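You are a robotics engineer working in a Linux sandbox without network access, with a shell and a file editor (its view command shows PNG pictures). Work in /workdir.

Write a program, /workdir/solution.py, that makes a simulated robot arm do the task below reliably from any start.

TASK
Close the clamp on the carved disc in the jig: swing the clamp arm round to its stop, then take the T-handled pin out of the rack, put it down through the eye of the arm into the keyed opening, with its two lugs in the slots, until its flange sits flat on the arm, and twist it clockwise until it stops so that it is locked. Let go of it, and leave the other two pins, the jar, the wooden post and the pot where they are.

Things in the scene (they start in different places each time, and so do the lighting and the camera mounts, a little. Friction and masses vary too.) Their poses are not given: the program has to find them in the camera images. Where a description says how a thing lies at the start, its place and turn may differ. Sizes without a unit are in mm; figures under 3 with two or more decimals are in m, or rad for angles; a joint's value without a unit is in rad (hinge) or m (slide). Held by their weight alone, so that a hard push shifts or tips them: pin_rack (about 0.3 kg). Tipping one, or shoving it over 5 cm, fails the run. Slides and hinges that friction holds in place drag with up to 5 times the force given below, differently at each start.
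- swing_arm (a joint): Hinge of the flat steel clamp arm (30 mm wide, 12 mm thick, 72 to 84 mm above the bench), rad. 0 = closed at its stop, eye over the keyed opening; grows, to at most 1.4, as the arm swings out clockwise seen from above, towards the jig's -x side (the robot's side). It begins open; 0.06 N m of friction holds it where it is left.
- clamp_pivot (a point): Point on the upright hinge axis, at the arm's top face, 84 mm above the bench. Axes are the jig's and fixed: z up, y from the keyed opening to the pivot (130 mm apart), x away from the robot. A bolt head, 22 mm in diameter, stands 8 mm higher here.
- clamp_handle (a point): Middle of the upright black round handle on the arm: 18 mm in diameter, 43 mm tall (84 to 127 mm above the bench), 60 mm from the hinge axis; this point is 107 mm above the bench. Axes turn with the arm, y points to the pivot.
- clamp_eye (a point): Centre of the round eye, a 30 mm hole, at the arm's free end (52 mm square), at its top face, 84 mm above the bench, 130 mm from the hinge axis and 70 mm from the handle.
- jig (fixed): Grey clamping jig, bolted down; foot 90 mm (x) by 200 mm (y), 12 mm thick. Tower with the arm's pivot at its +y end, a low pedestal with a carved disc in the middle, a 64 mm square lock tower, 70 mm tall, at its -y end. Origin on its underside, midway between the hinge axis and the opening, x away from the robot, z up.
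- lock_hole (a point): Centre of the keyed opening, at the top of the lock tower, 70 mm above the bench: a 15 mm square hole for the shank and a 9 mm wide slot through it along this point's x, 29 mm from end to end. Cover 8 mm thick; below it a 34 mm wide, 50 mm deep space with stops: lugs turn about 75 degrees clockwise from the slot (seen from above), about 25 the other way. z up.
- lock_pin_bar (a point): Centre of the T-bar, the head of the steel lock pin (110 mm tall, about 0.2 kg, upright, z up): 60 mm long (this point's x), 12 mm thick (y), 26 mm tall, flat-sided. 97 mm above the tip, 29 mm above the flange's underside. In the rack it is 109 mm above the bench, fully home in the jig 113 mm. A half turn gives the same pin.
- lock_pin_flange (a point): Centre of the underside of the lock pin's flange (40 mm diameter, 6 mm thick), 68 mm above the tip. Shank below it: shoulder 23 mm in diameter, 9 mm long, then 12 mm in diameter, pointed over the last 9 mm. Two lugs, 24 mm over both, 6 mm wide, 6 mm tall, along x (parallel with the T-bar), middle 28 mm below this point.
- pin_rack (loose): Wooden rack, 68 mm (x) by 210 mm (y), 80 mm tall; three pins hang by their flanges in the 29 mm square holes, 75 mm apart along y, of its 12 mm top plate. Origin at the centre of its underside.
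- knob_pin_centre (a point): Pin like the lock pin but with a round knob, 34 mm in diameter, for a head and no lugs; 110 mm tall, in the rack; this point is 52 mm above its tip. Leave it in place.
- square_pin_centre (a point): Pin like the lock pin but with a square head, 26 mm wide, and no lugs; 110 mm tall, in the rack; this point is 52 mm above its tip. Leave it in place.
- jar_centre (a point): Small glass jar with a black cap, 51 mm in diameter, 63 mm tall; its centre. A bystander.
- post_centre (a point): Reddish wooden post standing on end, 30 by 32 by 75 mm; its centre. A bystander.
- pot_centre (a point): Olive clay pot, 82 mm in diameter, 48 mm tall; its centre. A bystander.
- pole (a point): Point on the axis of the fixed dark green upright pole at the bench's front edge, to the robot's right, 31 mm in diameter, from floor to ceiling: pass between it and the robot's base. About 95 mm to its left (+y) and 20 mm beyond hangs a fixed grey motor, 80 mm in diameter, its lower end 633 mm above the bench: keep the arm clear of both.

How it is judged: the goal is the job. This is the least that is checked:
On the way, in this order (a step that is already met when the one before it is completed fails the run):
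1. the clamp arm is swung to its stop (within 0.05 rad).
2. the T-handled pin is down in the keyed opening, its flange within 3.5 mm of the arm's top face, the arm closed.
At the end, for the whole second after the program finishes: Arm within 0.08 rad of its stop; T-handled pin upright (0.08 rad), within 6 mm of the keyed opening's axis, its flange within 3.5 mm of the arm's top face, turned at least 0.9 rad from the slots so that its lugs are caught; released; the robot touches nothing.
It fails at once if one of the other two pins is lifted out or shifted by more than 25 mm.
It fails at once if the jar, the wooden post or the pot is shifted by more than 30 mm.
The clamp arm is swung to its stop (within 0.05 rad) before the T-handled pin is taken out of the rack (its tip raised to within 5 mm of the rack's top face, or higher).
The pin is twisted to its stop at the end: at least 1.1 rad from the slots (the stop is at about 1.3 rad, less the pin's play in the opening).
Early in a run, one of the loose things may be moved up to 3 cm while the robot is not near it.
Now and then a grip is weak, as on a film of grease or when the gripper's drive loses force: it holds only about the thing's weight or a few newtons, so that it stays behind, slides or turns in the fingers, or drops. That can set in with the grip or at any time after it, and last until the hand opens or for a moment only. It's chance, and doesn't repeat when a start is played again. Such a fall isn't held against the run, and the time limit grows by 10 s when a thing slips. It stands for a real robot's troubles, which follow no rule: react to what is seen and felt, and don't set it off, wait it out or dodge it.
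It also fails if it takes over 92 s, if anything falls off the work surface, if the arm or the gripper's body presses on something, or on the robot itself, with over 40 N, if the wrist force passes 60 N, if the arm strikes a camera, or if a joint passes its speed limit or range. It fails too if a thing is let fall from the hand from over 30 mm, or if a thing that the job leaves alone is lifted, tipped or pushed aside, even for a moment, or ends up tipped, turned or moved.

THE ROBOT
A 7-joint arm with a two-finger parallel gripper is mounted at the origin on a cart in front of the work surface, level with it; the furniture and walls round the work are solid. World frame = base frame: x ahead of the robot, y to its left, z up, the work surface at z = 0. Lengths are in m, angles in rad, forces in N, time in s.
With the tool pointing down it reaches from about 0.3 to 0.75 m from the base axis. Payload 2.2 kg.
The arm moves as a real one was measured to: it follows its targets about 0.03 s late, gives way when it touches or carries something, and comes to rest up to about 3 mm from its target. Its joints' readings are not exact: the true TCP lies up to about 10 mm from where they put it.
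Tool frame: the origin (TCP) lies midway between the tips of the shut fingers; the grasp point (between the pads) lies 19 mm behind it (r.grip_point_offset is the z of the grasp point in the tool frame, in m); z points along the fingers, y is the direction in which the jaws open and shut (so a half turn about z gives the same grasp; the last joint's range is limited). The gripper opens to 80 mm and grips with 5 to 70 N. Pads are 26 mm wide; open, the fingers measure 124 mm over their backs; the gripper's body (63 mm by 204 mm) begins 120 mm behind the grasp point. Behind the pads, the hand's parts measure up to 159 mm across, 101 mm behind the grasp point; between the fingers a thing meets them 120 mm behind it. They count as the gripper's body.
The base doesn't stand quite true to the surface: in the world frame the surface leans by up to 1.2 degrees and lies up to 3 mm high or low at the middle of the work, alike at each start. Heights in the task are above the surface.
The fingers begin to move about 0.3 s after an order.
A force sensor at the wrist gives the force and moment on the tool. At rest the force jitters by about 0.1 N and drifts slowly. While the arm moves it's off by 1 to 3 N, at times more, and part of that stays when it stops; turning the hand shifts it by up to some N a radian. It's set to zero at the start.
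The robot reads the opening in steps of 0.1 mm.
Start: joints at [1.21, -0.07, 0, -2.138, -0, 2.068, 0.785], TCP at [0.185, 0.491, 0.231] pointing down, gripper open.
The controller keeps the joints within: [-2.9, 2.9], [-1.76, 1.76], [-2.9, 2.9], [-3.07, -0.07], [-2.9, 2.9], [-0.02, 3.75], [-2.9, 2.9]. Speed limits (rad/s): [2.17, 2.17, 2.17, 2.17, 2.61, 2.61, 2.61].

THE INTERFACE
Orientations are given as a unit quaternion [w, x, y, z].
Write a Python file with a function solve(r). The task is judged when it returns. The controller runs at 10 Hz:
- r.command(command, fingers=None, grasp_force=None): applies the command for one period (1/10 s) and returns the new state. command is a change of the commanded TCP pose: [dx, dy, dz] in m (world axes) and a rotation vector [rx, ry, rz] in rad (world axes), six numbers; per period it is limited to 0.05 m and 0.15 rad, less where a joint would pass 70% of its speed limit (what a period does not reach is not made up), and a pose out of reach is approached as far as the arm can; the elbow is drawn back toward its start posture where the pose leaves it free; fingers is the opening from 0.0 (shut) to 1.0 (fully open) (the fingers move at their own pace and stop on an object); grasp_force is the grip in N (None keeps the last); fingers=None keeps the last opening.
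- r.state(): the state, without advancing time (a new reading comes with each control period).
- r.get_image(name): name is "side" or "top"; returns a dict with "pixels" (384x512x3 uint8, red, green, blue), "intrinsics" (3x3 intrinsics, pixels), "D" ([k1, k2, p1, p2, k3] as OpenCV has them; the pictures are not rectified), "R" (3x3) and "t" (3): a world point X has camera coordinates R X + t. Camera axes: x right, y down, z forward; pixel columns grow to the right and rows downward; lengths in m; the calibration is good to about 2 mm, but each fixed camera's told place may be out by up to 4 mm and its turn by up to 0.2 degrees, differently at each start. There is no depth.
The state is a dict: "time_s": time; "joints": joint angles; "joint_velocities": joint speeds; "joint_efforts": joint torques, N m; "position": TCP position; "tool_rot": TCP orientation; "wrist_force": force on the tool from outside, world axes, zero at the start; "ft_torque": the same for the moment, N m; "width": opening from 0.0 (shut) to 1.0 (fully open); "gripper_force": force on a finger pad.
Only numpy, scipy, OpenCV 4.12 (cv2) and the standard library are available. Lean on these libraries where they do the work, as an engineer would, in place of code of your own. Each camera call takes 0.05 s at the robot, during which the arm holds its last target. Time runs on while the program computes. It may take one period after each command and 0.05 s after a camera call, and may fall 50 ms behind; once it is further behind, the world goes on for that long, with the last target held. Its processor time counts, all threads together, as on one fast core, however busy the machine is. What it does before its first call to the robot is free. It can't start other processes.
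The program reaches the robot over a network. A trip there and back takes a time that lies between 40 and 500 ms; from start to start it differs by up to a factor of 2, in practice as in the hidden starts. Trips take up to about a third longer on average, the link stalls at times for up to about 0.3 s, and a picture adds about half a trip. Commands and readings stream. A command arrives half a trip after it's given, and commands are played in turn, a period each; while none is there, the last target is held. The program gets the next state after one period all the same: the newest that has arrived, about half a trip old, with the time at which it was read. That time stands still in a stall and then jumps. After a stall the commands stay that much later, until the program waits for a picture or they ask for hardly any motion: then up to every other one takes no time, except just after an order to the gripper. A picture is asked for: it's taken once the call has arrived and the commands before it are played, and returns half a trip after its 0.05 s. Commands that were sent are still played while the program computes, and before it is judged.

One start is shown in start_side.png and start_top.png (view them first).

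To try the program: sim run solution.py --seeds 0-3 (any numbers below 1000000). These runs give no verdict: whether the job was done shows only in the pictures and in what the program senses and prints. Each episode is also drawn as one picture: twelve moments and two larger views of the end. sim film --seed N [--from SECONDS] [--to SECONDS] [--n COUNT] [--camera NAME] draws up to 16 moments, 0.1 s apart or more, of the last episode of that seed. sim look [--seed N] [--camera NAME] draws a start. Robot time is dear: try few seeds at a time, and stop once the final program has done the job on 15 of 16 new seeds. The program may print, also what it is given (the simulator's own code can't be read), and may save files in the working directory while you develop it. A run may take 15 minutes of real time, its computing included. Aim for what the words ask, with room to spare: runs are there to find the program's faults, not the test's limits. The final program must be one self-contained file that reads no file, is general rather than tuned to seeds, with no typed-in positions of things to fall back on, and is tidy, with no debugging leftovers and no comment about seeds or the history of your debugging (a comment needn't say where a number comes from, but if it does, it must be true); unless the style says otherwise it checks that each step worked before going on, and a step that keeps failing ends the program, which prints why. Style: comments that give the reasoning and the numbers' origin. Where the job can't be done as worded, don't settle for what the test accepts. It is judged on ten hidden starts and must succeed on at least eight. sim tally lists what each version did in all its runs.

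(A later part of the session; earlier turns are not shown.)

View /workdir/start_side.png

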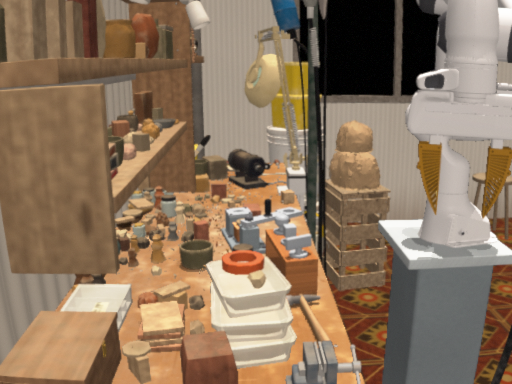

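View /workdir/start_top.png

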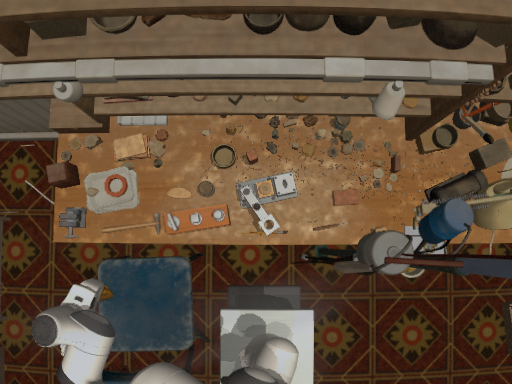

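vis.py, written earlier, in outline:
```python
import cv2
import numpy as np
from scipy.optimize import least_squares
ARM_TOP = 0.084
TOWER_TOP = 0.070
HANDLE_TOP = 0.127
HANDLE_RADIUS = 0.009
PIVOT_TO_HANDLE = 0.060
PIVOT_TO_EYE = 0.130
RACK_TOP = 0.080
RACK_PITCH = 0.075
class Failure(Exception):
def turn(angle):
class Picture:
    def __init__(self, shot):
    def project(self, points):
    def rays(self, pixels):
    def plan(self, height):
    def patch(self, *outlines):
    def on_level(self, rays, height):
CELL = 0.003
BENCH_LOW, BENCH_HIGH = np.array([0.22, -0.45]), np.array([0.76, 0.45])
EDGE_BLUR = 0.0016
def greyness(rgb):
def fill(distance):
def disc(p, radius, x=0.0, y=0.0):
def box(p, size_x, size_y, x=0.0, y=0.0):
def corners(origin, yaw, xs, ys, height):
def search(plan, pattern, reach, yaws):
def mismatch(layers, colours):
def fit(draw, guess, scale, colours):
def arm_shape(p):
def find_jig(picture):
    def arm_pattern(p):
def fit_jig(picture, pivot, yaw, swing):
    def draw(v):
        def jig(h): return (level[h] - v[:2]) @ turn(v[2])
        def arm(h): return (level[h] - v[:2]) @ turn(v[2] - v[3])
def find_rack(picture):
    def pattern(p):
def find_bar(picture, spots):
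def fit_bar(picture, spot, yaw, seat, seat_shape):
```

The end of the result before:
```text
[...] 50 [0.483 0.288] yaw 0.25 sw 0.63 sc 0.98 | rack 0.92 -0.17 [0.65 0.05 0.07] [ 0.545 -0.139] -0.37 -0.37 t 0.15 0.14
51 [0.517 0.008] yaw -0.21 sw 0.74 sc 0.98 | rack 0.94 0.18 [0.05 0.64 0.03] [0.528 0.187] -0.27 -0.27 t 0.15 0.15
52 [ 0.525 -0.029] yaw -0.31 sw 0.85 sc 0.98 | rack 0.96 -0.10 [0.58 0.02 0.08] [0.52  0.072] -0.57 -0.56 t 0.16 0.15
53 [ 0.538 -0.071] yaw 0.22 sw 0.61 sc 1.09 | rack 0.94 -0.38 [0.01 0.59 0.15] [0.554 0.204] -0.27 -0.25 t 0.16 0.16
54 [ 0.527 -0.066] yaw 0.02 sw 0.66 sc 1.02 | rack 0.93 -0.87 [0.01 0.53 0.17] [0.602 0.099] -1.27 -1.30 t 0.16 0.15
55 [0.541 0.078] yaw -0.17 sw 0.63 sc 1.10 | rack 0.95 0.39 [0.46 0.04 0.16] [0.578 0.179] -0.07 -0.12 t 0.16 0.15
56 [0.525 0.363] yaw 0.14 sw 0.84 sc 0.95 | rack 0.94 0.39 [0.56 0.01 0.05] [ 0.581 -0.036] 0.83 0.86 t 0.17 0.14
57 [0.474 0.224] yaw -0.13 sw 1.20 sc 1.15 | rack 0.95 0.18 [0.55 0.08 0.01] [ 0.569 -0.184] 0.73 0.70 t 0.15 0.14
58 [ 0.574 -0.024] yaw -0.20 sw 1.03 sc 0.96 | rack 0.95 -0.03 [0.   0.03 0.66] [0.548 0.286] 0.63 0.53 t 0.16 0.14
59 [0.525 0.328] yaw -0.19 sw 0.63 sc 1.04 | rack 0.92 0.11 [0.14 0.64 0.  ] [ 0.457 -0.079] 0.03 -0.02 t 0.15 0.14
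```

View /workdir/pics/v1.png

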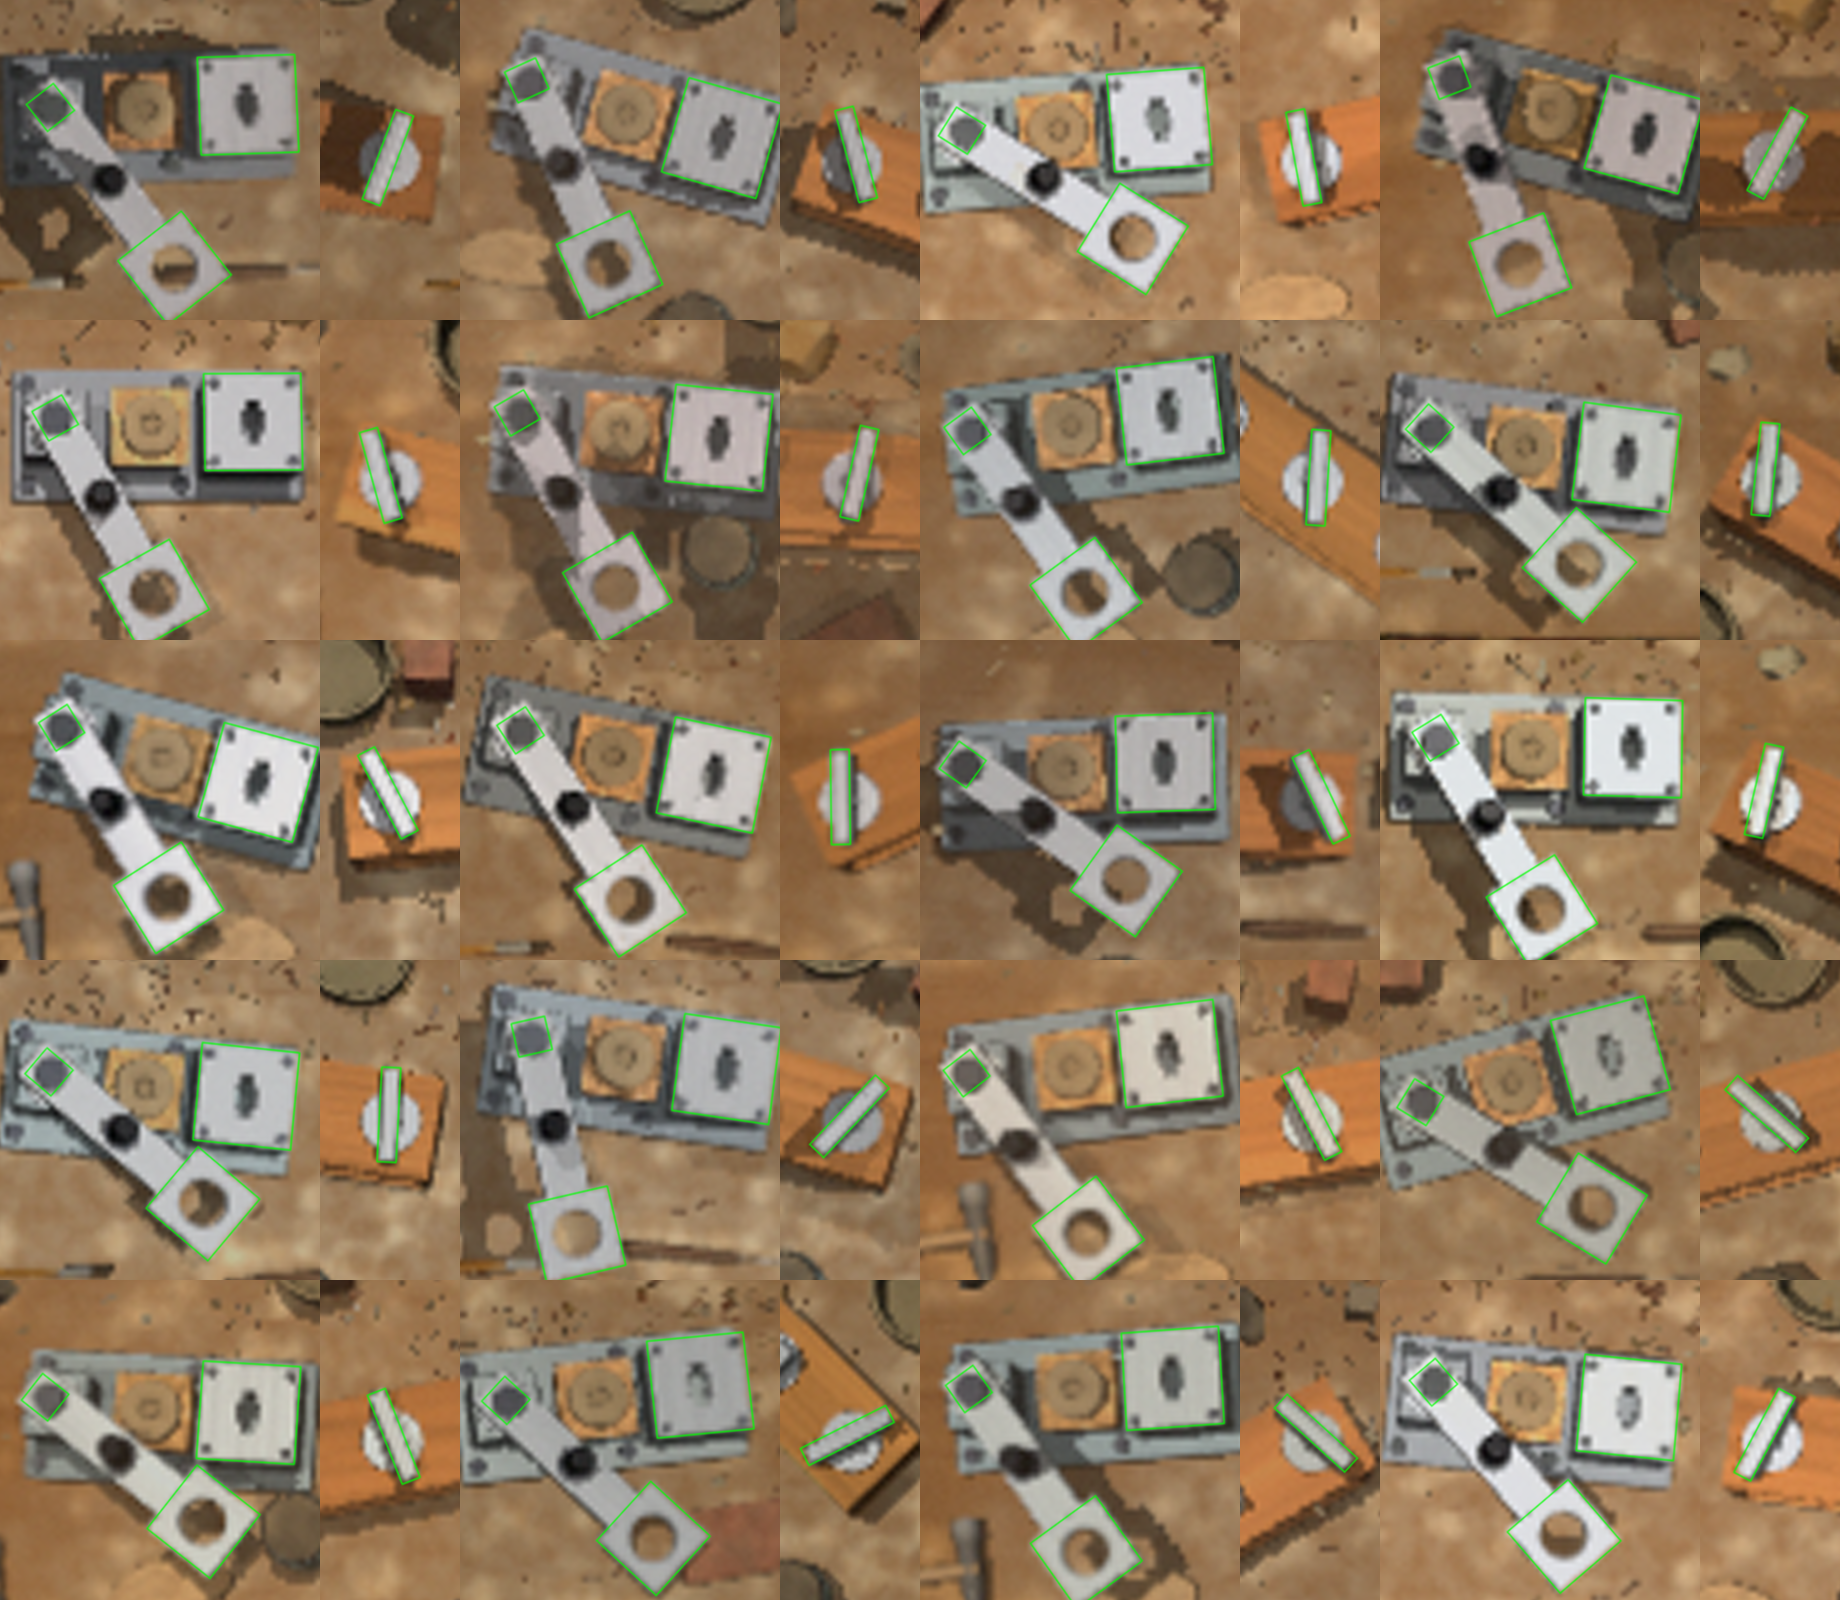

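```bash
cd /workdir; cat > rng.py <<'E'
from vis import *
import pickle,glob
d=pickle.load(open(sorted(glob.glob('data/g_*'))[1],'rb')); cal=d['top'][0]
ref=cv2.cvtColor(cal['pixels'],cv2.COLOR_RGB2GRAY).astype(np.float32)
H=[];B=[];cals={}
for s in range(60):
    im=cv2.imread(f'looks/top_{s}.png'); g=cv2.cvtColor(im,cv2.COLOR_BGR2GRAY).astype(np.float32)
    (dx,dy),_=cv2.phaseCorrelate(ref,g); W=np.float32([[1,0,dx],[0,1,dy]])
    m=np.zeros(g.shape,np.uint8); m[115:260,50:430]=1
    _,W=cv2.findTransformECC(ref,g,W,cv2.MOTION_EUCLIDEAN,(3,60,1e-5),None,9)
    im=cv2.warpAffine(im,W,(512,384),flags=cv2.INTER_LINEAR|cv2.WARP_INVERSE_MAP)
    P=Picture(dict(cal,pixels=im[...,::-1]))
    piv,yaw,sw,sc=find_jig(P); rs,c,ry=find_rack(P)
    H.append([*(piv+turn(yaw)@[0,-.06]),*(piv+turn(yaw)@[0,-.13]),yaw,sw]); B+= [c+turn(ry)@[0,k*.075] for k in(-1,1)]
print(np.min(H,0).round(3),np.max(H,0).round(3),np.min(B,0),np.max(B,0))
T=Picture(cal);S=Picture(d['side'][0])
def tri(tp,sp):
    a=T.rays([tp])[0][[0,2]];b=S.rays([sp])[0][[0,2]]
    k=np.linalg.solve(np.c_[a,-b],S.centre[[0,2]]-T.centre[[0,2]]);return T.centre[[0,2]]+k[0]*a
print('low shelf',tri((256,111),(120,193)),tri((256,111),(186,126)),'high',tri((256,92),(60,66)),tri((256,92),(190,63)))
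cv2.imwrite('pics/d.png',np.vstack([cv2.resize(d[n][0]['pixels'][...,::-1],None,fx=2,fy=2) for n in ('top','side')]))
E
OMP_NUM_THREADS=1 python3 rng.py
cat vis.py > probe.py; cat >> probe.py <<'E'
from scipy.spatial.transform import Rotation as Ro
import pickle
def solve(r):
    log=[];tag=['']
    s=r.state(); cur=np.r_[s['position'],0.]; R0=Ro.from_quat(s['tool_rot'],scalar_first=True).as_matrix(); cur[3]=np.arctan2(R0[1,0],R0[0,0])
    def step(p,**k):
        d=p-cur; cur[:]=p; s=r.command([*d[:3],0,0,d[3]],**k); log.append((tag[0],cur.copy(),s)); return s
    def move(p,T,**k):
        a=cur.copy();n=int(T*10)
        for i in range(1,n+1): step(a+(np.array(p)-a)*(1-np.cos(np.pi*i/n))/2,**k)
    def wait(n,**k):
        for i in range(n): s=step(cur.copy(),**k)
        return s
    def push(d,v,F,n):
        f0=wait(3)['wrist_force']
        for i in range(n):
            s=step(cur+np.r_[d,0]*v)
            if -(s['wrist_force']-f0)@d>F: break
        wait(6)
    P=Picture(r.get_image('top')); piv,yaw,sw,_=find_jig(P); print(piv,yaw,sw)
    h=lambda a: piv+turn(yaw-a)@[0,-.06]
    tag[0]='travel';move([*h(sw),.19,yaw-sw+np.pi/2],2.5,fingers=.7);wait(8)
    tag[0]='down';move([*h(sw),.105,cur[3]],1.2);wait(5)
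    ims=[r.get_image('side')]
    tag[0]='cage';wait(8,fingers=.3)
    tag[0]='swing'
    for a in np.linspace(sw,.1,25): step(np.r_[h(a),.105,yaw-a+np.pi/2])
    X=np.r_[turn(yaw)[:,0],0];Y=np.r_[turn(yaw)[:,1],0]
    tag[0]='stop';push(X,.001,14,40)
    tag[0]='back';move([*h(0),.105,cur[3]],.6,fingers=.7);wait(4)
    tag[0]='turn';move([*h(0),.105,yaw],2);wait(6,fingers=.4)
    tag[0]='y+';push(Y,.001,8,40);move([*h(0),.105,yaw],.6)
    tag[0]='y-';push(-Y,.001,8,40);move([*h(0),.105,yaw],.6)
    tag[0]='z';push(np.array([0,0,-1.]),.001,8,50);ims.append(r.get_image('side'));move([*h(0),.105,yaw],.6)
    tag[0]='grip';wait(15,fingers=0,grasp_force=20);wait(8,fingers=.7)
    tag[0]='up';move([*h(0),.2,yaw],1);move([.32,.1,.2,0],1.6);wait(4)
    ims.append(r.get_image('top'))
    print(fit_jig(Picture(ims[-1]),piv,yaw,0))
    pickle.dump((log,ims,piv,yaw),open('data/probe.pkl','wb'))
E
sim run probe.py --seeds 1
cat > pl.py <<'E'
import pickle,numpy as np
from vis import turn
from scipy.spatial.transform import Rotation as Ro
log,ims,piv,yaw=pickle.load(open('data/probe.pkl','rb'))
J=np.eye(3);J[:2,:2]=turn(yaw);o=np.r_[piv+turn(yaw)@[0,-.06],0]
f=lambda v,p=1:' '.join(f'{x:6.{p}f}' for x in v)
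for i,(t,c,s) in enumerate(log):
    if t in('travel','up','turn','down','cage','swing','back') and i%3: continue
    e=(Ro.from_quat(s['tool_rot'],scalar_first=True)*Ro.from_euler('xz',[np.pi,c[3]]).inv()).as_rotvec()
    print(f"{t[:4]:4}{s['time_s']:5.1f}",f((s['position']-o)@J*1e3),'|',f((c[:3]-s['position'])@J*1e3),'|',f(s['wrist_force']@J),'|',f(e*1e3,0),'%.1f'%(s['width']*80))
E
python3 pl.py | tr -s ' '
```

```text
[ 0.502 -0.172  0.494 -0.241 -0.3    0.605] [0.65  0.308 0.655 0.24  0.289 1.253] [ 0.43646421 -0.23696444] [0.68836316 0.37194237]
low shelf [0.74879547 0.28724068] [0.74972751 0.28414455] high [0.73599666 0.4890164 ] [0.73886196 0.4807315 ]
seed 1: ran (34.0 s, 0.13 s of it while the program computed)
  peaks (forces smoothed over 0.04 s; joint_speed as a share of its limit): {'wrist_N': 20.21, 'joint_speed': 0.44}
  printed:
    [ 0.49803661 -0.04410117] 0.26731228808914126 0.9143319502748058
    (array([ 0.49741796, -0.04381294]), np.float64(0.26969604048677936), np.float64(0.012826092531432578))
seed 1 drawn, picture: /workdir/pics/film_3_1.png
1 run
trav 0.4 -160.7 658.0 230.3 | 0.4 -2.5 -0.2 | 0.0 0.1 -0.1 | -2 1 1 80.0
trav 0.7 -156.6 640.4 228.9 | 2.9 -21.6 -1.1 | 0.1 1.2 -0.6 | -5 4 5 79.9
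trav 1.0 -145.5 580.4 225.8 | 5.3 -37.4 -2.8 | 0.5 0.3 -0.2 | -5 4 11 57.3
trav 1.3 -128.5 485.7 220.2 | 6.9 -46.9 -3.8 | 0.5 0.9 0.7 | -4 5 14 56.0
trav 1.6 -107.6 368.0 212.4 | 7.1 -47.2 -3.5 | -0.1 1.2 -0.7 | -0 3 13 56.0
trav 1.9 -88.5 249.6 205.0 | 8.5 -44.0 -3.4 | -0.3 0.9 1.0 | 2 2 12 56.0
trav 2.2 -70.8 146.8 198.2 | 7.9 -37.4 -2.7 | 1.5 0.8 -0.1 | 1 -1 10 56.0
trav 2.5 -56.6 65.8 193.1 | 5.1 -20.1 -1.7 | 0.4 -0.4 -0.3 | -3 -1 5 56.0
trav 2.8 -49.0 26.4 190.3 | 1.5 -3.1 -0.3 | 0.1 -0.5 0.5 | -3 0 -1 56.0
trav 3.1 -47.6 24.1 190.9 | 0.1 -0.8 -0.9 | 0.1 0.2 0.1 | -3 0 -1 56.0
trav 3.4 -47.9 23.9 190.8 | 0.3 -0.5 -0.8 | 0.0 0.1 -0.1 | -3 1 -2 56.0
down 3.7 -47.9 23.8 190.9 | 0.4 -0.4 -2.3 | 0.1 0.1 0.1 | -3 1 -2 56.0
down 4.0 -48.3 23.9 180.4 | 0.8 -0.5 -11.6 | -0.3 0.4 0.3 | -3 3 -2 56.0
down 4.3 -48.4 24.0 150.5 | 0.9 -0.6 -14.0 | 0.0 0.2 -0.1 | -3 4 -2 56.0
down 4.6 -48.3 23.9 119.3 | 0.7 -0.5 -8.6 | 0.1 -0.2 0.3 | -3 3 -1 56.0
down 4.9 -47.8 23.7 105.4 | 0.3 -0.3 -0.4 | -0.0 -0.1 -0.3 | -3 2 -1 56.0
down 5.2 -47.7 23.6 105.5 | 0.1 -0.3 -0.5 | -0.1 0.1 0.3 | -3 1 -1 56.0
cage 5.7 -47.5 23.7 105.6 | 0.0 -0.3 -0.6 | 0.1 0.2 0.2 | -3 1 -1 56.0
cage 6.0 -47.6 23.6 105.7 | 0.1 -0.2 -0.7 | -0.3 0.1 0.1 | -3 1 -1 49.1
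cage 6.3 -46.8 22.1 105.8 | -0.8 1.3 -0.8 | 0.4 -2.0 -0.6 | -5 -3 -1 24.7
swin 6.6 -46.8 21.6 105.6 | 1.9 -1.4 -0.6 | -0.5 -0.5 0.2 | -5 -3 -38 24.0
swin 6.9 -42.6 18.0 105.4 | 1.9 -2.1 -0.4 | 0.3 0.2 -0.2 | -5 -2 -41 24.0
swin 7.2 -39.8 15.2 105.2 | 3.8 -3.2 -0.2 | -2.4 1.9 0.7 | -3 2 -38 24.0
swin 7.5 -35.9 10.7 105.2 | 5.0 -2.1 -0.2 | -3.4 0.3 1.5 | -4 3 -41 24.0
swin 7.8 -31.3 6.4 105.2 | 5.8 -0.7 -0.2 | -4.5 -0.7 1.5 | -6 4 -38 24.0
swin 8.1 -26.3 2.8 105.2 | 6.5 0.6 -0.2 | -5.3 -1.4 1.4 | -7 4 -38 24.0
swin 8.4 -20.1 0.7 105.0 | 6.1 1.0 0.0 | -4.6 -2.0 1.0 | -8 3 -38 24.0
swin 8.7 -14.2 -1.4 105.0 | 6.2 2.0 -0.0 | -4.5 -2.6 0.1 | -8 3 -38 24.0
stop 8.9 -9.7 -1.8 105.0 | 3.7 2.1 -0.0 | -3.9 -2.7 0.3 | -8 2 -5 24.0
stop 9.0 -8.3 -2.0 105.0 | 2.3 2.3 0.0 | -3.0 -2.2 -0.0 | -7 1 -1 24.0
stop 9.1 -8.2 -1.8 105.0 | 2.2 2.1 0.0 | -3.2 -1.9 0.1 | -6 1 -1 24.0
stop 9.2 -8.2 -1.7 105.0 | 3.2 2.0 0.0 | -2.9 -2.3 0.2 | -6 1 -1 24.0
stop 9.3 -8.1 -1.7 105.0 | 4.1 2.0 -0.0 | -3.3 -2.5 -0.1 | -6 1 -1 24.0
stop 9.4 -7.4 -1.8 105.0 | 4.4 2.1 -0.0 | -3.9 -3.0 0.1 | -6 1 -0 24.0
stop 9.5 -6.1 -1.8 105.1 | 4.1 2.1 -0.1 | -3.2 -2.4 0.1 | -6 1 1 24.0
stop 9.6 -4.8 -1.5 105.1 | 3.8 1.8 -0.1 | -2.9 -1.9 0.3 | -6 1 1 24.0
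stop 9.7 -3.7 -1.4 105.1 | 3.7 1.7 -0.1 | -2.7 -1.9 0.0 | -6 1 1 24.0
stop 9.8 -2.9 -1.5 105.0 | 3.9 1.8 -0.0 | -2.9 -2.0 0.3 | -6 1 1 24.0
stop 9.9 -1.7 -1.5 105.1 | 3.7 1.8 -0.1 | -2.9 -1.9 0.2 | -6 0 1 24.0
stop 10.0 -0.6 -1.4 105.1 | 3.7 1.7 -0.1 | -2.9 -1.8 -0.1 | -6 0 1 24.0
stop 10.1 0.4 -1.4 105.1 | 3.6 1.7 -0.1 | -2.6 -2.2 0.1 | -6 0 1 24.0
stop 10.2 1.4 -1.5 105.1 | 3.6 1.8 -0.1 | -2.6 -2.0 0.2 | -5 0 1 24.0
stop 10.3 2.5 -1.5 105.1 | 3.6 1.8 -0.1 | -2.6 -2.2 -0.1 | -5 0 1 24.0
stop 10.4 3.6 -1.3 105.1 | 3.5 1.6 -0.1 | -2.4 -1.8 0.1 | -5 0 1 24.0
stop 10.5 4.5 -1.2 105.1 | 3.5 1.5 -0.1 | -2.5 -1.8 0.1 | -5 0 1 24.0
stop 10.6 5.6 -1.3 105.2 | 3.4 1.6 -0.2 | -2.5 -1.8 -0.2 | -5 -0 1 24.0
stop 10.7 6.6 -1.3 105.2 | 3.4 1.6 -0.2 | -2.6 -1.9 0.1 | -5 -0 1 24.0
stop 10.8 7.7 -1.3 105.2 | 3.3 1.6 -0.2 | -2.5 -1.7 0.0 | -5 -0 1 24.0
stop 10.9 8.7 -1.1 105.2 | 3.3 1.4 -0.2 | -2.5 -1.5 0.1 | -5 -0 1 24.0
stop 11.0 9.8 -1.1 105.2 | 3.2 1.4 -0.2 | -2.2 -1.7 0.4 | -5 -0 1 24.0
stop 11.1 10.4 -1.1 105.1 | 3.7 1.4 -0.1 | -3.2 -1.8 0.5 | -5 1 1 24.0
stop 11.2 10.5 -1.1 105.1 | 4.5 1.4 -0.1 | -4.2 -1.8 0.5 | -4 2 0 24.0
stop 11.3 10.6 -1.1 105.0 | 5.4 1.4 -0.0 | -5.5 -1.7 1.0 | -4 4 0 24.0
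stop 11.4 10.7 -1.1 105.0 | 6.3 1.4 -0.0 | -6.3 -2.0 1.4 | -4 6 -0 24.0
stop 11.5 10.9 -1.1 105.0 | 7.2 1.4 0.0 | -7.8 -2.2 1.7 | -3 8 -1 24.0
stop 11.6 10.9 -1.1 105.0 | 8.1 1.4 0.0 | -8.9 -2.2 2.1 | -3 10 -1 24.0
stop 11.7 11.0 -1.1 104.9 | 9.0 1.4 0.1 | -10.0 -2.2 2.6 | -3 11 -1 24.2
stop 11.8 11.1 -1.1 104.9 | 9.9 1.4 0.1 | -11.1 -1.9 2.9 | -3 13 -1 24.2
stop 11.9 11.2 -1.1 104.9 | 10.8 1.4 0.1 | -12.4 -2.0 3.3 | -3 15 -1 24.2
stop 12.0 11.3 -1.1 104.9 | 11.8 1.4 0.1 | -13.6 -2.0 3.6 | -4 17 -1 24.2
stop 12.1 11.3 -1.1 104.9 | 12.7 1.4 0.1 | -14.6 -1.8 3.9 | -4 19 -2 24.2
stop 12.2 11.4 -1.1 104.8 | 13.6 1.4 0.2 | -15.9 -1.8 4.4 | -4 21 -2 24.2
stop 12.3 11.5 -1.1 104.8 | 14.5 1.4 0.2 | -16.9 -1.7 4.7 | -4 23 -2 24.2
stop 12.4 11.5 -1.1 104.8 | 15.5 1.4 0.2 | -18.0 -1.7 5.1 | -4 25 -2 24.2
stop 12.5 11.6 -1.1 104.7 | 15.4 1.4 0.3 | -19.2 -1.5 5.7 | -4 27 -2 24.3
stop 12.6 11.6 -1.1 104.7 | 15.4 1.4 0.3 | -19.1 -1.5 5.7 | -4 28 -2 24.3
stop 12.7 11.6 -1.1 104.7 | 15.4 1.4 0.3 | -19.0 -1.4 5.7 | -4 28 -2 24.3
stop 12.8 11.6 -1.1 104.7 | 15.4 1.4 0.3 | -19.2 -1.4 5.6 | -4 28 -2 24.3
stop 12.9 11.6 -1.2 104.8 | 15.4 1.5 0.2 | -19.1 -1.3 5.7 | -4 28 -2 24.3
stop 13.0 11.6 -1.1 104.8 | 15.4 1.4 0.2 | -19.1 -1.6 5.6 | -4 28 -2 24.3
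back 13.2 11.5 -1.2 104.7 | 8.8 1.4 0.3 | -18.2 -0.6 6.2 | -4 28 -2 24.3
back 13.5 9.9 -0.8 105.2 | -8.1 0.8 -0.2 | 0.8 0.1 0.5 | -4 -1 -2 31.0
back 13.8 0.1 -0.2 105.5 | -0.1 0.2 -0.5 | 0.4 0.3 -0.3 | -3 0 -2 55.3
turn 14.1 0.2 0.0 105.5 | -0.2 -0.0 -0.5 | 0.5 0.4 -0.0 | -3 0 8 56.0
turn 14.4 0.3 0.2 105.5 | -0.3 -0.2 -0.5 | 0.0 0.2 0.2 | -1 -0 65 56.0
turn 14.7 0.1 -0.3 105.5 | -0.1 0.3 -0.5 | 0.4 -0.1 0.1 | -0 -0 114 56.0
turn 15.0 0.1 -0.1 105.5 | -0.1 0.1 -0.5 | 0.2 -0.1 0.2 | 0 -0 126 56.0
turn 15.3 0.2 -0.1 105.5 | -0.2 0.1 -0.5 | -0.1 0.7 0.1 | 0 -1 127 56.0
turn 15.6 0.2 -0.0 105.5 | -0.2 0.0 -0.5 | -0.4 0.1 -0.0 | -0 -0 84 56.0
turn 15.9 0.2 0.3 105.5 | -0.2 -0.3 -0.5 | -0.4 -0.1 0.0 | -0 -0 32 56.0
turn 16.2 0.3 0.3 105.5 | -0.3 -0.3 -0.5 | -0.2 -0.1 0.1 | -0 -0 0 56.0
turn 16.5 0.4 0.7 105.5 | -0.4 -0.7 -0.5 | -0.4 0.0 0.0 | -0 -0 0 49.1
y+ 16.7 -0.1 -3.4 105.5 | 0.1 3.4 -0.5 | 1.1 -4.0 -1.3 | -4 -4 -3 33.3
y+ 16.8 -0.1 -3.6 105.5 | 0.1 3.6 -0.5 | 0.8 -5.9 -1.5 | -5 -4 -2 32.2
y+ 16.9 -0.1 -3.7 105.5 | 0.1 3.7 -0.5 | 0.8 -6.0 -1.6 | -5 -4 -2 32.1
y+ 17.0 -0.0 -3.7 105.5 | 0.0 4.7 -0.5 | 0.7 -6.1 -1.5 | -4 -4 -2 32.1
y+ 17.1 0.0 -3.6 105.5 | -0.0 5.6 -0.5 | 0.2 -7.0 -1.7 | -5 -4 -1 32.1
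y+ 17.2 0.0 -3.5 105.5 | -0.0 6.5 -0.5 | -0.2 -7.6 -1.8 | -5 -4 -1 32.1
y+ 17.3 0.0 -3.4 105.5 | -0.0 7.4 -0.5 | -0.4 -8.6 -1.2 | -6 -3 -1 32.1
y+ 17.4 0.0 -3.4 105.4 | -0.0 8.4 -0.4 | -0.8 -9.5 -1.0 | -7 -3 -1 32.1
y+ 17.5 0.0 -3.3 105.4 | -0.0 9.3 -0.4 | -0.9 -10.3 -0.4 | -8 -3 -1 32.1
y+ 17.6 0.0 -3.2 105.4 | -0.0 10.2 -0.4 | -1.0 -11.5 -0.8 | -9 -4 -1 32.1
y+ 17.7 0.0 -3.2 105.4 | -0.0 11.2 -0.4 | -1.0 -12.7 -1.1 | -10 -5 -1 32.1
y+ 17.8 0.0 -3.1 105.3 | -0.0 12.1 -0.3 | -0.7 -13.7 -1.4 | -11 -5 -2 32.1
y+ 17.9 0.0 -3.0 105.3 | -0.0 13.0 -0.3 | -0.7 -14.9 -1.7 | -13 -6 -2 32.2
y+ 18.0 0.0 -2.9 105.3 | -0.0 12.9 -0.3 | -0.6 -15.8 -1.9 | -14 -7 -2 32.2
y+ 18.1 0.0 -2.9 105.3 | -0.0 12.9 -0.3 | -0.4 -15.7 -1.8 | -14 -7 -2 32.2
y+ 18.2 0.0 -2.9 105.3 | -0.0 12.9 -0.3 | -0.5 -15.9 -2.0 | -14 -7 -2 32.2
y+ 18.3 0.0 -2.9 105.3 | -0.0 12.9 -0.3 | -0.4 -15.8 -2.0 | -14 -7 -2 32.2
y+ 18.4 0.0 -2.9 105.3 | -0.0 12.9 -0.3 | -0.4 -15.9 -1.7 | -14 -7 -2 32.2
y+ 18.5 0.1 -3.0 105.3 | -0.1 13.0 -0.3 | -0.5 -15.9 -1.8 | -14 -7 -2 32.2
y+ 18.6 0.0 -2.9 105.3 | -0.0 12.3 -0.3 | -0.5 -15.7 -1.7 | -14 -7 -2 32.2
y+ 18.7 0.0 -3.0 105.3 | -0.0 10.5 -0.3 | -0.2 -15.1 -2.1 | -14 -7 -2 32.2
y+ 18.8 -0.0 -3.1 105.3 | 0.0 8.1 -0.3 | 0.5 -13.0 -1.8 | -14 -7 -2 32.2
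y+ 18.9 -0.0 -3.4 105.4 | 0.0 5.9 -0.4 | 1.0 -10.1 -2.5 | -14 -7 -3 32.1
y+ 19.0 0.0 -3.6 105.4 | -0.0 4.3 -0.4 | 0.7 -7.3 -1.3 | -12 -8 -2 32.1
y+ 19.1 -0.0 -3.7 105.4 | 0.0 3.7 -0.4 | 0.6 -5.7 -1.3 | -10 -6 -2 32.1
y- 19.2 0.0 -3.9 105.5 | -0.0 3.9 -0.5 | 0.4 -4.9 -0.9 | -8 -5 -2 32.1
y- 19.3 0.0 -3.8 105.4 | -0.0 3.8 -0.4 | 0.3 -5.0 -1.0 | -8 -5 -2 32.1
y- 19.4 -0.0 -3.8 105.4 | 0.0 3.8 -0.4 | 0.3 -5.1 -0.9 | -8 -5 -2 32.1
y- 19.5 0.0 -3.8 105.4 | -0.0 2.8 -0.4 | 0.5 -4.8 -1.0 | -8 -5 -2 32.1
y- 19.6 0.0 -4.0 105.4 | -0.0 2.0 -0.4 | 0.5 -4.0 -0.8 | -8 -5 -2 32.1
y- 19.7 0.1 -4.2 105.4 | -0.1 1.2 -0.4 | 0.2 -2.8 -0.5 | -7 -4 -2 32.0
y- 19.8 0.1 -4.4 105.4 | -0.1 0.4 -0.4 | 0.4 -2.1 -0.7 | -6 -4 -2 32.0
y- 19.9 0.0 -4.5 105.4 | -0.0 -0.5 -0.4 | 0.4 -1.1 -0.3 | -5 -3 -2 32.0
y- 20.0 -0.0 -4.8 105.4 | 0.0 -1.2 -0.4 | -0.1 -0.3 -0.1 | -4 -2 -2 32.0
y- 20.1 -0.4 -5.3 105.3 | 0.4 -1.7 -0.3 | -0.6 0.1 -0.1 | -4 -1 -2 32.0
y- 20.2 -0.4 -6.4 105.3 | 0.4 -1.6 -0.3 | -0.4 0.4 0.2 | -4 -1 -2 32.0
y- 20.3 -0.4 -7.5 105.3 | 0.4 -1.5 -0.3 | -0.2 0.3 0.1 | -4 -1 -2 32.0
y- 20.4 -0.4 -8.4 105.3 | 0.4 -1.6 -0.3 | -0.3 0.0 -0.1 | -4 -1 -2 32.0
y- 20.5 -0.4 -9.4 105.3 | 0.4 -1.6 -0.3 | -0.2 0.2 -0.2 | -4 -1 -2 32.0
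y- 20.6 -0.4 -10.4 105.3 | 0.4 -1.6 -0.3 | -0.3 0.0 0.0 | -4 -1 -2 32.0
y- 20.7 -0.4 -11.4 105.3 | 0.4 -1.6 -0.3 | -0.3 -0.0 0.2 | -4 -1 -2 32.0
y- 20.8 -0.4 -12.4 105.3 | 0.4 -1.6 -0.3 | -0.3 0.1 0.1 | -4 -1 -2 32.0
y- 20.9 -0.4 -13.4 105.3 | 0.4 -1.6 -0.3 | -0.6 -0.1 -0.2 | -4 -1 -2 32.0
y- 21.0 -0.4 -14.4 105.3 | 0.4 -1.6 -0.3 | -0.2 0.1 0.0 | -4 -1 -2 32.0
y- 21.1 -0.4 -15.4 105.3 | 0.4 -1.6 -0.3 | -0.5 0.0 0.1 | -4 -1 -2 32.0
y- 21.2 -0.4 -16.4 105.3 | 0.4 -1.6 -0.3 | -0.1 0.2 -0.2 | -4 -1 -2 32.0
y- 21.3 -0.4 -17.4 105.3 | 0.4 -1.6 -0.3 | -0.2 0.3 0.0 | -4 -1 -2 32.0
y- 21.4 -0.4 -18.3 105.3 | 0.4 -1.7 -0.3 | -0.1 0.1 0.0 | -4 -1 -2 32.0
y- 21.5 -0.4 -19.3 105.3 | 0.4 -1.7 -0.3 | -0.3 0.1 0.0 | -4 -1 -2 32.0
y- 21.6 -0.4 -19.7 105.2 | 0.4 -2.3 -0.2 | -0.4 1.0 0.3 | -3 -1 -2 32.0
y- 21.7 -0.4 -19.9 105.2 | 0.4 -3.1 -0.2 | -0.3 2.1 0.3 | -2 0 -1 32.0
y- 21.8 -0.4 -20.2 105.2 | 0.4 -3.8 -0.2 | -0.3 2.9 0.4 | -1 1 -1 32.0
y- 21.9 -0.4 -20.3 105.2 | 0.4 -4.7 -0.2 | -0.4 3.8 0.6 | -0 1 -1 32.0
y- 22.0 -0.4 -20.5 105.1 | 0.4 -4.5 -0.1 | -0.6 4.8 0.7 | 1 2 -1 32.1
y- 22.1 -0.3 -20.5 105.1 | 0.3 -4.5 -0.1 | -0.6 4.8 0.8 | 2 2 -1 32.1
y- 22.2 -0.4 -20.5 105.1 | 0.4 -4.5 -0.1 | -0.6 4.7 0.6 | 2 3 -1 32.1
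y- 22.3 -0.4 -20.5 105.1 | 0.4 -4.5 -0.1 | -0.5 4.5 0.8 | 2 3 -1 32.1
y- 22.4 -0.4 -20.5 105.1 | 0.4 -4.5 -0.1 | -0.5 4.8 0.7 | 2 2 -1 32.1
y- 22.5 -0.3 -20.4 105.1 | 0.3 -4.6 -0.1 | -0.7 4.8 0.8 | 2 2 -1 32.1
y- 22.6 -0.3 -20.5 105.1 | 0.3 -2.9 -0.1 | -0.7 4.8 0.7 | 2 2 -1 32.1
y- 22.7 -0.2 -20.1 105.1 | 0.2 1.4 -0.1 | -1.2 2.9 0.8 | 2 2 -1 32.0
y- 22.8 0.0 -19.2 104.9 | -0.0 6.7 0.1 | -0.4 -0.3 0.3 | 2 3 0 32.0
y- 22.9 0.8 -14.5 104.5 | -0.8 8.2 0.5 | -0.0 -0.5 0.2 | 3 3 -0 32.0
y- 23.0 0.9 -6.6 104.6 | -0.9 4.9 0.4 | -0.1 0.1 0.2 | 3 3 1 32.0
y- 23.1 0.7 -4.2 105.0 | -0.7 4.2 0.0 | 0.7 -2.5 -1.4 | -3 -1 0 32.0
z 23.2 0.8 -3.8 104.7 | -0.8 3.8 0.3 | 0.3 -4.8 -0.9 | -3 -3 -0 32.1
z 23.3 0.9 -3.8 104.8 | -0.9 3.8 0.2 | 0.1 -4.9 -0.9 | -3 -3 -0 32.1
z 23.4 0.9 -3.8 104.7 | -0.9 3.8 0.3 | 0.2 -4.9 -0.8 | -3 -3 -0 32.1
z 23.5 0.9 -3.8 104.8 | -0.9 3.8 -0.8 | 0.3 -4.9 -1.1 | -3 -3 -0 32.1
z 23.6 0.8 -3.8 104.7 | -0.8 3.8 -1.7 | 0.7 -5.2 -0.4 | -3 -3 -0 32.1
z 23.7 0.8 -3.8 104.5 | -0.8 3.8 -2.5 | 0.3 -5.1 0.7 | -3 -3 -0 32.1
z 23.8 0.8 -3.8 104.2 | -0.8 3.8 -3.2 | 0.4 -4.9 2.0 | -3 -4 -0 32.1
z 23.9 0.8 -3.8 104.0 | -0.8 3.8 -4.0 | 0.4 -4.9 2.9 | -4 -4 -0 32.1
z 24.0 0.8 -3.8 103.7 | -0.8 3.8 -4.7 | 0.2 -4.8 4.2 | -4 -5 -0 32.1
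z 24.1 0.8 -3.8 103.3 | -0.8 3.8 -5.3 | -0.0 -4.7 4.5 | -4 -5 -0 32.1
z 24.2 0.8 -3.8 102.3 | -0.8 3.8 -5.3 | -0.2 -4.7 4.7 | -4 -5 -0 32.1
z 24.3 0.9 -3.8 100.9 | -0.9 3.8 -4.9 | -0.3 -5.1 5.0 | -4 -5 -0 32.1
z 24.4 0.9 -3.8 100.0 | -0.9 3.8 -5.0 | -0.2 -5.1 4.7 | -4 -5 -0 32.1
z 24.5 0.9 -3.8 99.2 | -0.9 3.8 -5.2 | -0.3 -5.3 4.7 | -4 -5 -0 32.1
z 24.6 0.9 -3.8 98.2 | -0.9 3.8 -5.2 | -0.4 -5.4 4.8 | -4 -5 -0 32.1
z 24.7 0.9 -3.8 97.2 | -0.9 3.8 -5.2 | -0.2 -5.2 4.7 | -4 -5 -0 32.1
z 24.8 1.0 -3.8 96.2 | -1.0 3.8 -5.2 | -0.1 -5.5 4.9 | -4 -5 -0 32.1
z 24.9 1.0 -3.8 95.2 | -1.0 3.8 -5.2 | -0.4 -5.4 5.0 | -4 -5 -0 32.1
z 25.0 1.0 -3.8 94.2 | -1.0 3.8 -5.2 | -0.2 -5.5 4.6 | -4 -5 -0 32.1
z 25.1 1.0 -3.8 93.2 | -1.0 3.8 -5.2 | -0.1 -5.4 5.0 | -4 -5 -0 32.1
z 25.2 1.0 -3.9 92.2 | -1.0 3.9 -5.2 | 0.1 -5.3 5.1 | -4 -5 -0 32.1
z 25.3 1.0 -3.8 91.2 | -1.0 3.8 -5.2 | -0.2 -5.3 5.1 | -4 -5 -0 32.1
z 25.4 1.0 -3.9 90.3 | -1.0 3.9 -5.3 | -0.3 -5.4 4.9 | -4 -5 -0 32.1
z 25.5 1.0 -3.8 89.2 | -1.0 3.8 -5.2 | -0.1 -5.2 5.0 | -4 -5 -0 32.1
z 25.6 1.1 -3.9 88.2 | -1.1 3.9 -5.2 | -0.3 -5.3 4.9 | -4 -5 -0 32.1
z 25.7 1.1 -3.8 87.2 | -1.1 3.8 -5.2 | -0.1 -5.4 4.7 | -4 -5 -0 32.1
z 25.8 1.1 -3.9 86.6 | -1.1 3.9 -5.6 | -1.2 -4.7 7.7 | -3 -5 -0 32.1
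z 25.9 1.1 -3.8 86.6 | -1.1 3.8 -5.6 | -0.8 -4.7 8.2 | -3 -5 -0 32.1
z 26.0 1.1 -3.8 86.6 | -1.1 3.8 -5.6 | -1.0 -4.6 8.3 | -4 -5 -0 32.1
z 26.1 1.1 -3.8 86.6 | -1.1 3.8 -5.6 | -1.2 -4.7 8.5 | -4 -5 -0 32.1
z 26.2 1.1 -3.8 86.5 | -1.1 3.8 -5.5 | -1.1 -4.7 8.6 | -4 -5 -0 32.1
z 26.3 1.1 -3.8 86.6 | -1.1 3.8 -5.6 | -1.0 -4.8 8.6 | -4 -5 -0 32.1
z 26.4 1.1 -3.8 86.6 | -1.1 3.8 -5.6 | -1.0 -4.7 8.5 | -4 -5 -0 32.1
z 26.7 1.1 -3.8 86.6 | -1.1 3.8 -3.9 | -1.0 -4.8 8.7 | -4 -5 -0 32.1
z 26.8 1.1 -3.9 86.6 | -1.1 3.9 0.4 | -1.3 -4.7 8.2 | -4 -5 -0 32.1
z 26.9 1.2 -3.9 87.2 | -1.2 3.9 5.8 | -0.0 -5.4 0.8 | -4 -6 -0 32.1
z 27.0 0.9 -3.8 88.8 | -0.9 3.8 10.2 | 0.9 -6.2 -6.2 | -4 -5 -0 32.1
z 27.1 0.4 -3.9 93.4 | -0.4 3.9 9.9 | 0.0 -5.8 -5.7 | -3 -4 -1 32.1
z 27.2 0.1 -3.8 100.5 | -0.1 3.8 4.5 | 0.0 -5.8 -4.6 | -3 -4 -1 32.1
grip 27.3 -0.2 -3.7 103.8 | 0.2 3.7 1.2 | 0.1 -6.2 -4.7 | -3 -4 -1 32.1
grip 27.4 -0.2 -3.7 103.8 | 0.2 3.7 1.2 | 0.5 -6.1 -4.3 | -4 -3 -1 32.1
grip 27.5 -0.2 -3.7 103.8 | 0.2 3.7 1.2 | 0.5 -6.2 -4.3 | -4 -3 -1 32.1
grip 27.6 -0.2 -3.7 103.8 | 0.2 3.7 1.2 | 0.3 -6.7 -4.5 | -4 -4 -1 32.0
grip 27.7 -0.4 -6.7 103.8 | 0.4 6.7 1.2 | 1.5 -12.4 -5.9 | -8 -6 -1 25.3
grip 27.8 -0.5 -11.3 103.8 | 0.5 11.3 1.2 | 1.6 -16.1 -6.8 | -13 -9 -3 15.8
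grip 27.9 -0.6 -11.5 103.8 | 0.6 11.5 1.2 | 0.4 -14.5 -6.0 | -13 -9 -3 15.1
grip 28.0 -0.6 -11.5 103.8 | 0.6 11.5 1.2 | 0.6 -14.6 -5.8 | -13 -9 -3 15.1
grip 28.1 -0.6 -11.5 103.8 | 0.6 11.5 1.2 | 0.6 -14.6 -5.7 | -13 -9 -3 15.1
grip 28.2 -0.5 -11.5 103.8 | 0.5 11.5 1.2 | 0.7 -14.7 -5.8 | -13 -9 -3 15.1
grip 28.3 -0.6 -11.5 103.8 | 0.6 11.5 1.2 | 0.6 -14.5 -5.6 | -13 -9 -3 15.1
grip 28.4 -0.5 -11.5 103.8 | 0.5 11.5 1.2 | 0.6 -14.7 -5.8 | -13 -9 -3 15.1
grip 28.5 -0.5 -11.5 103.8 | 0.5 11.5 1.2 | 0.7 -14.5 -5.8 | -13 -9 -3 15.1
grip 28.6 -0.5 -11.5 103.8 | 0.5 11.5 1.2 | 0.6 -14.7 -5.9 | -13 -9 -3 15.1
grip 28.7 -0.5 -11.5 103.8 | 0.5 11.5 1.2 | 0.6 -14.6 -5.9 | -13 -9 -3 15.1
grip 28.8 -0.6 -11.5 103.8 | 0.6 11.5 1.2 | 0.7 -14.7 -5.7 | -13 -9 -3 15.1
grip 28.9 -0.5 -11.5 103.8 | 0.5 11.5 1.2 | 0.7 -14.7 -5.8 | -13 -9 -3 15.1
grip 29.0 -0.6 -11.5 103.7 | 0.6 11.5 1.3 | 0.6 -14.7 -5.8 | -13 -9 -3 15.1
grip 29.1 -0.6 -11.5 103.8 | 0.6 11.5 1.2 | 0.8 -13.9 -5.6 | -13 -9 -3 15.3
grip 29.2 -0.5 -8.7 103.6 | 0.5 8.7 1.4 | -0.6 -7.7 -2.5 | -12 -5 0 22.2
grip 29.3 -0.3 -4.7 103.5 | 0.3 4.7 1.5 | -1.1 -3.7 -2.4 | -8 -1 0 30.9
grip 29.4 0.3 -0.7 103.8 | -0.3 0.7 1.2 | -0.3 0.7 -0.2 | -2 1 1 41.5
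grip 29.5 1.2 0.3 105.0 | -1.2 -0.3 0.0 | -0.2 -0.1 0.3 | -2 -1 1 51.4
up 29.6 0.9 0.3 104.9 | -0.9 -0.3 2.4 | -0.1 -0.1 0.0 | -2 -0 1 55.5
up 29.9 1.3 0.1 120.7 | -1.3 -0.1 17.1 | 0.3 0.3 0.3 | -2 -3 1 56.0
up 30.2 1.1 0.1 164.2 | -1.1 -0.1 16.2 | -0.3 0.1 -0.3 | -3 -4 1 56.0
up 30.5 0.7 0.2 197.1 | -0.7 -0.2 2.9 | -0.0 -0.1 0.6 | -3 -2 1 56.0
up 30.8 -2.9 5.6 198.9 | -8.3 15.1 1.1 | -0.7 -0.9 -0.5 | -0 4 14 56.0
up 31.1 -26.6 50.8 200.6 | -14.6 25.1 -0.6 | 0.1 -0.4 0.3 | 0 6 27 56.0
up 31.4 -61.4 116.8 200.6 | -18.5 30.2 -0.6 | -0.1 0.1 1.2 | -1 3 33 56.0
up 31.7 -100.6 188.0 200.5 | -13.5 22.0 -0.5 | -0.1 -0.1 -0.7 | -2 2 25 56.0
up 32.0 -126.8 235.2 200.3 | -5.6 8.4 -0.3 | -0.7 1.0 0.0 | -2 0 11 56.0
up 32.3 -133.1 247.4 200.1 | -0.5 -1.4 -0.1 | -0.6 0.2 0.3 | 1 0 -0 56.0
```

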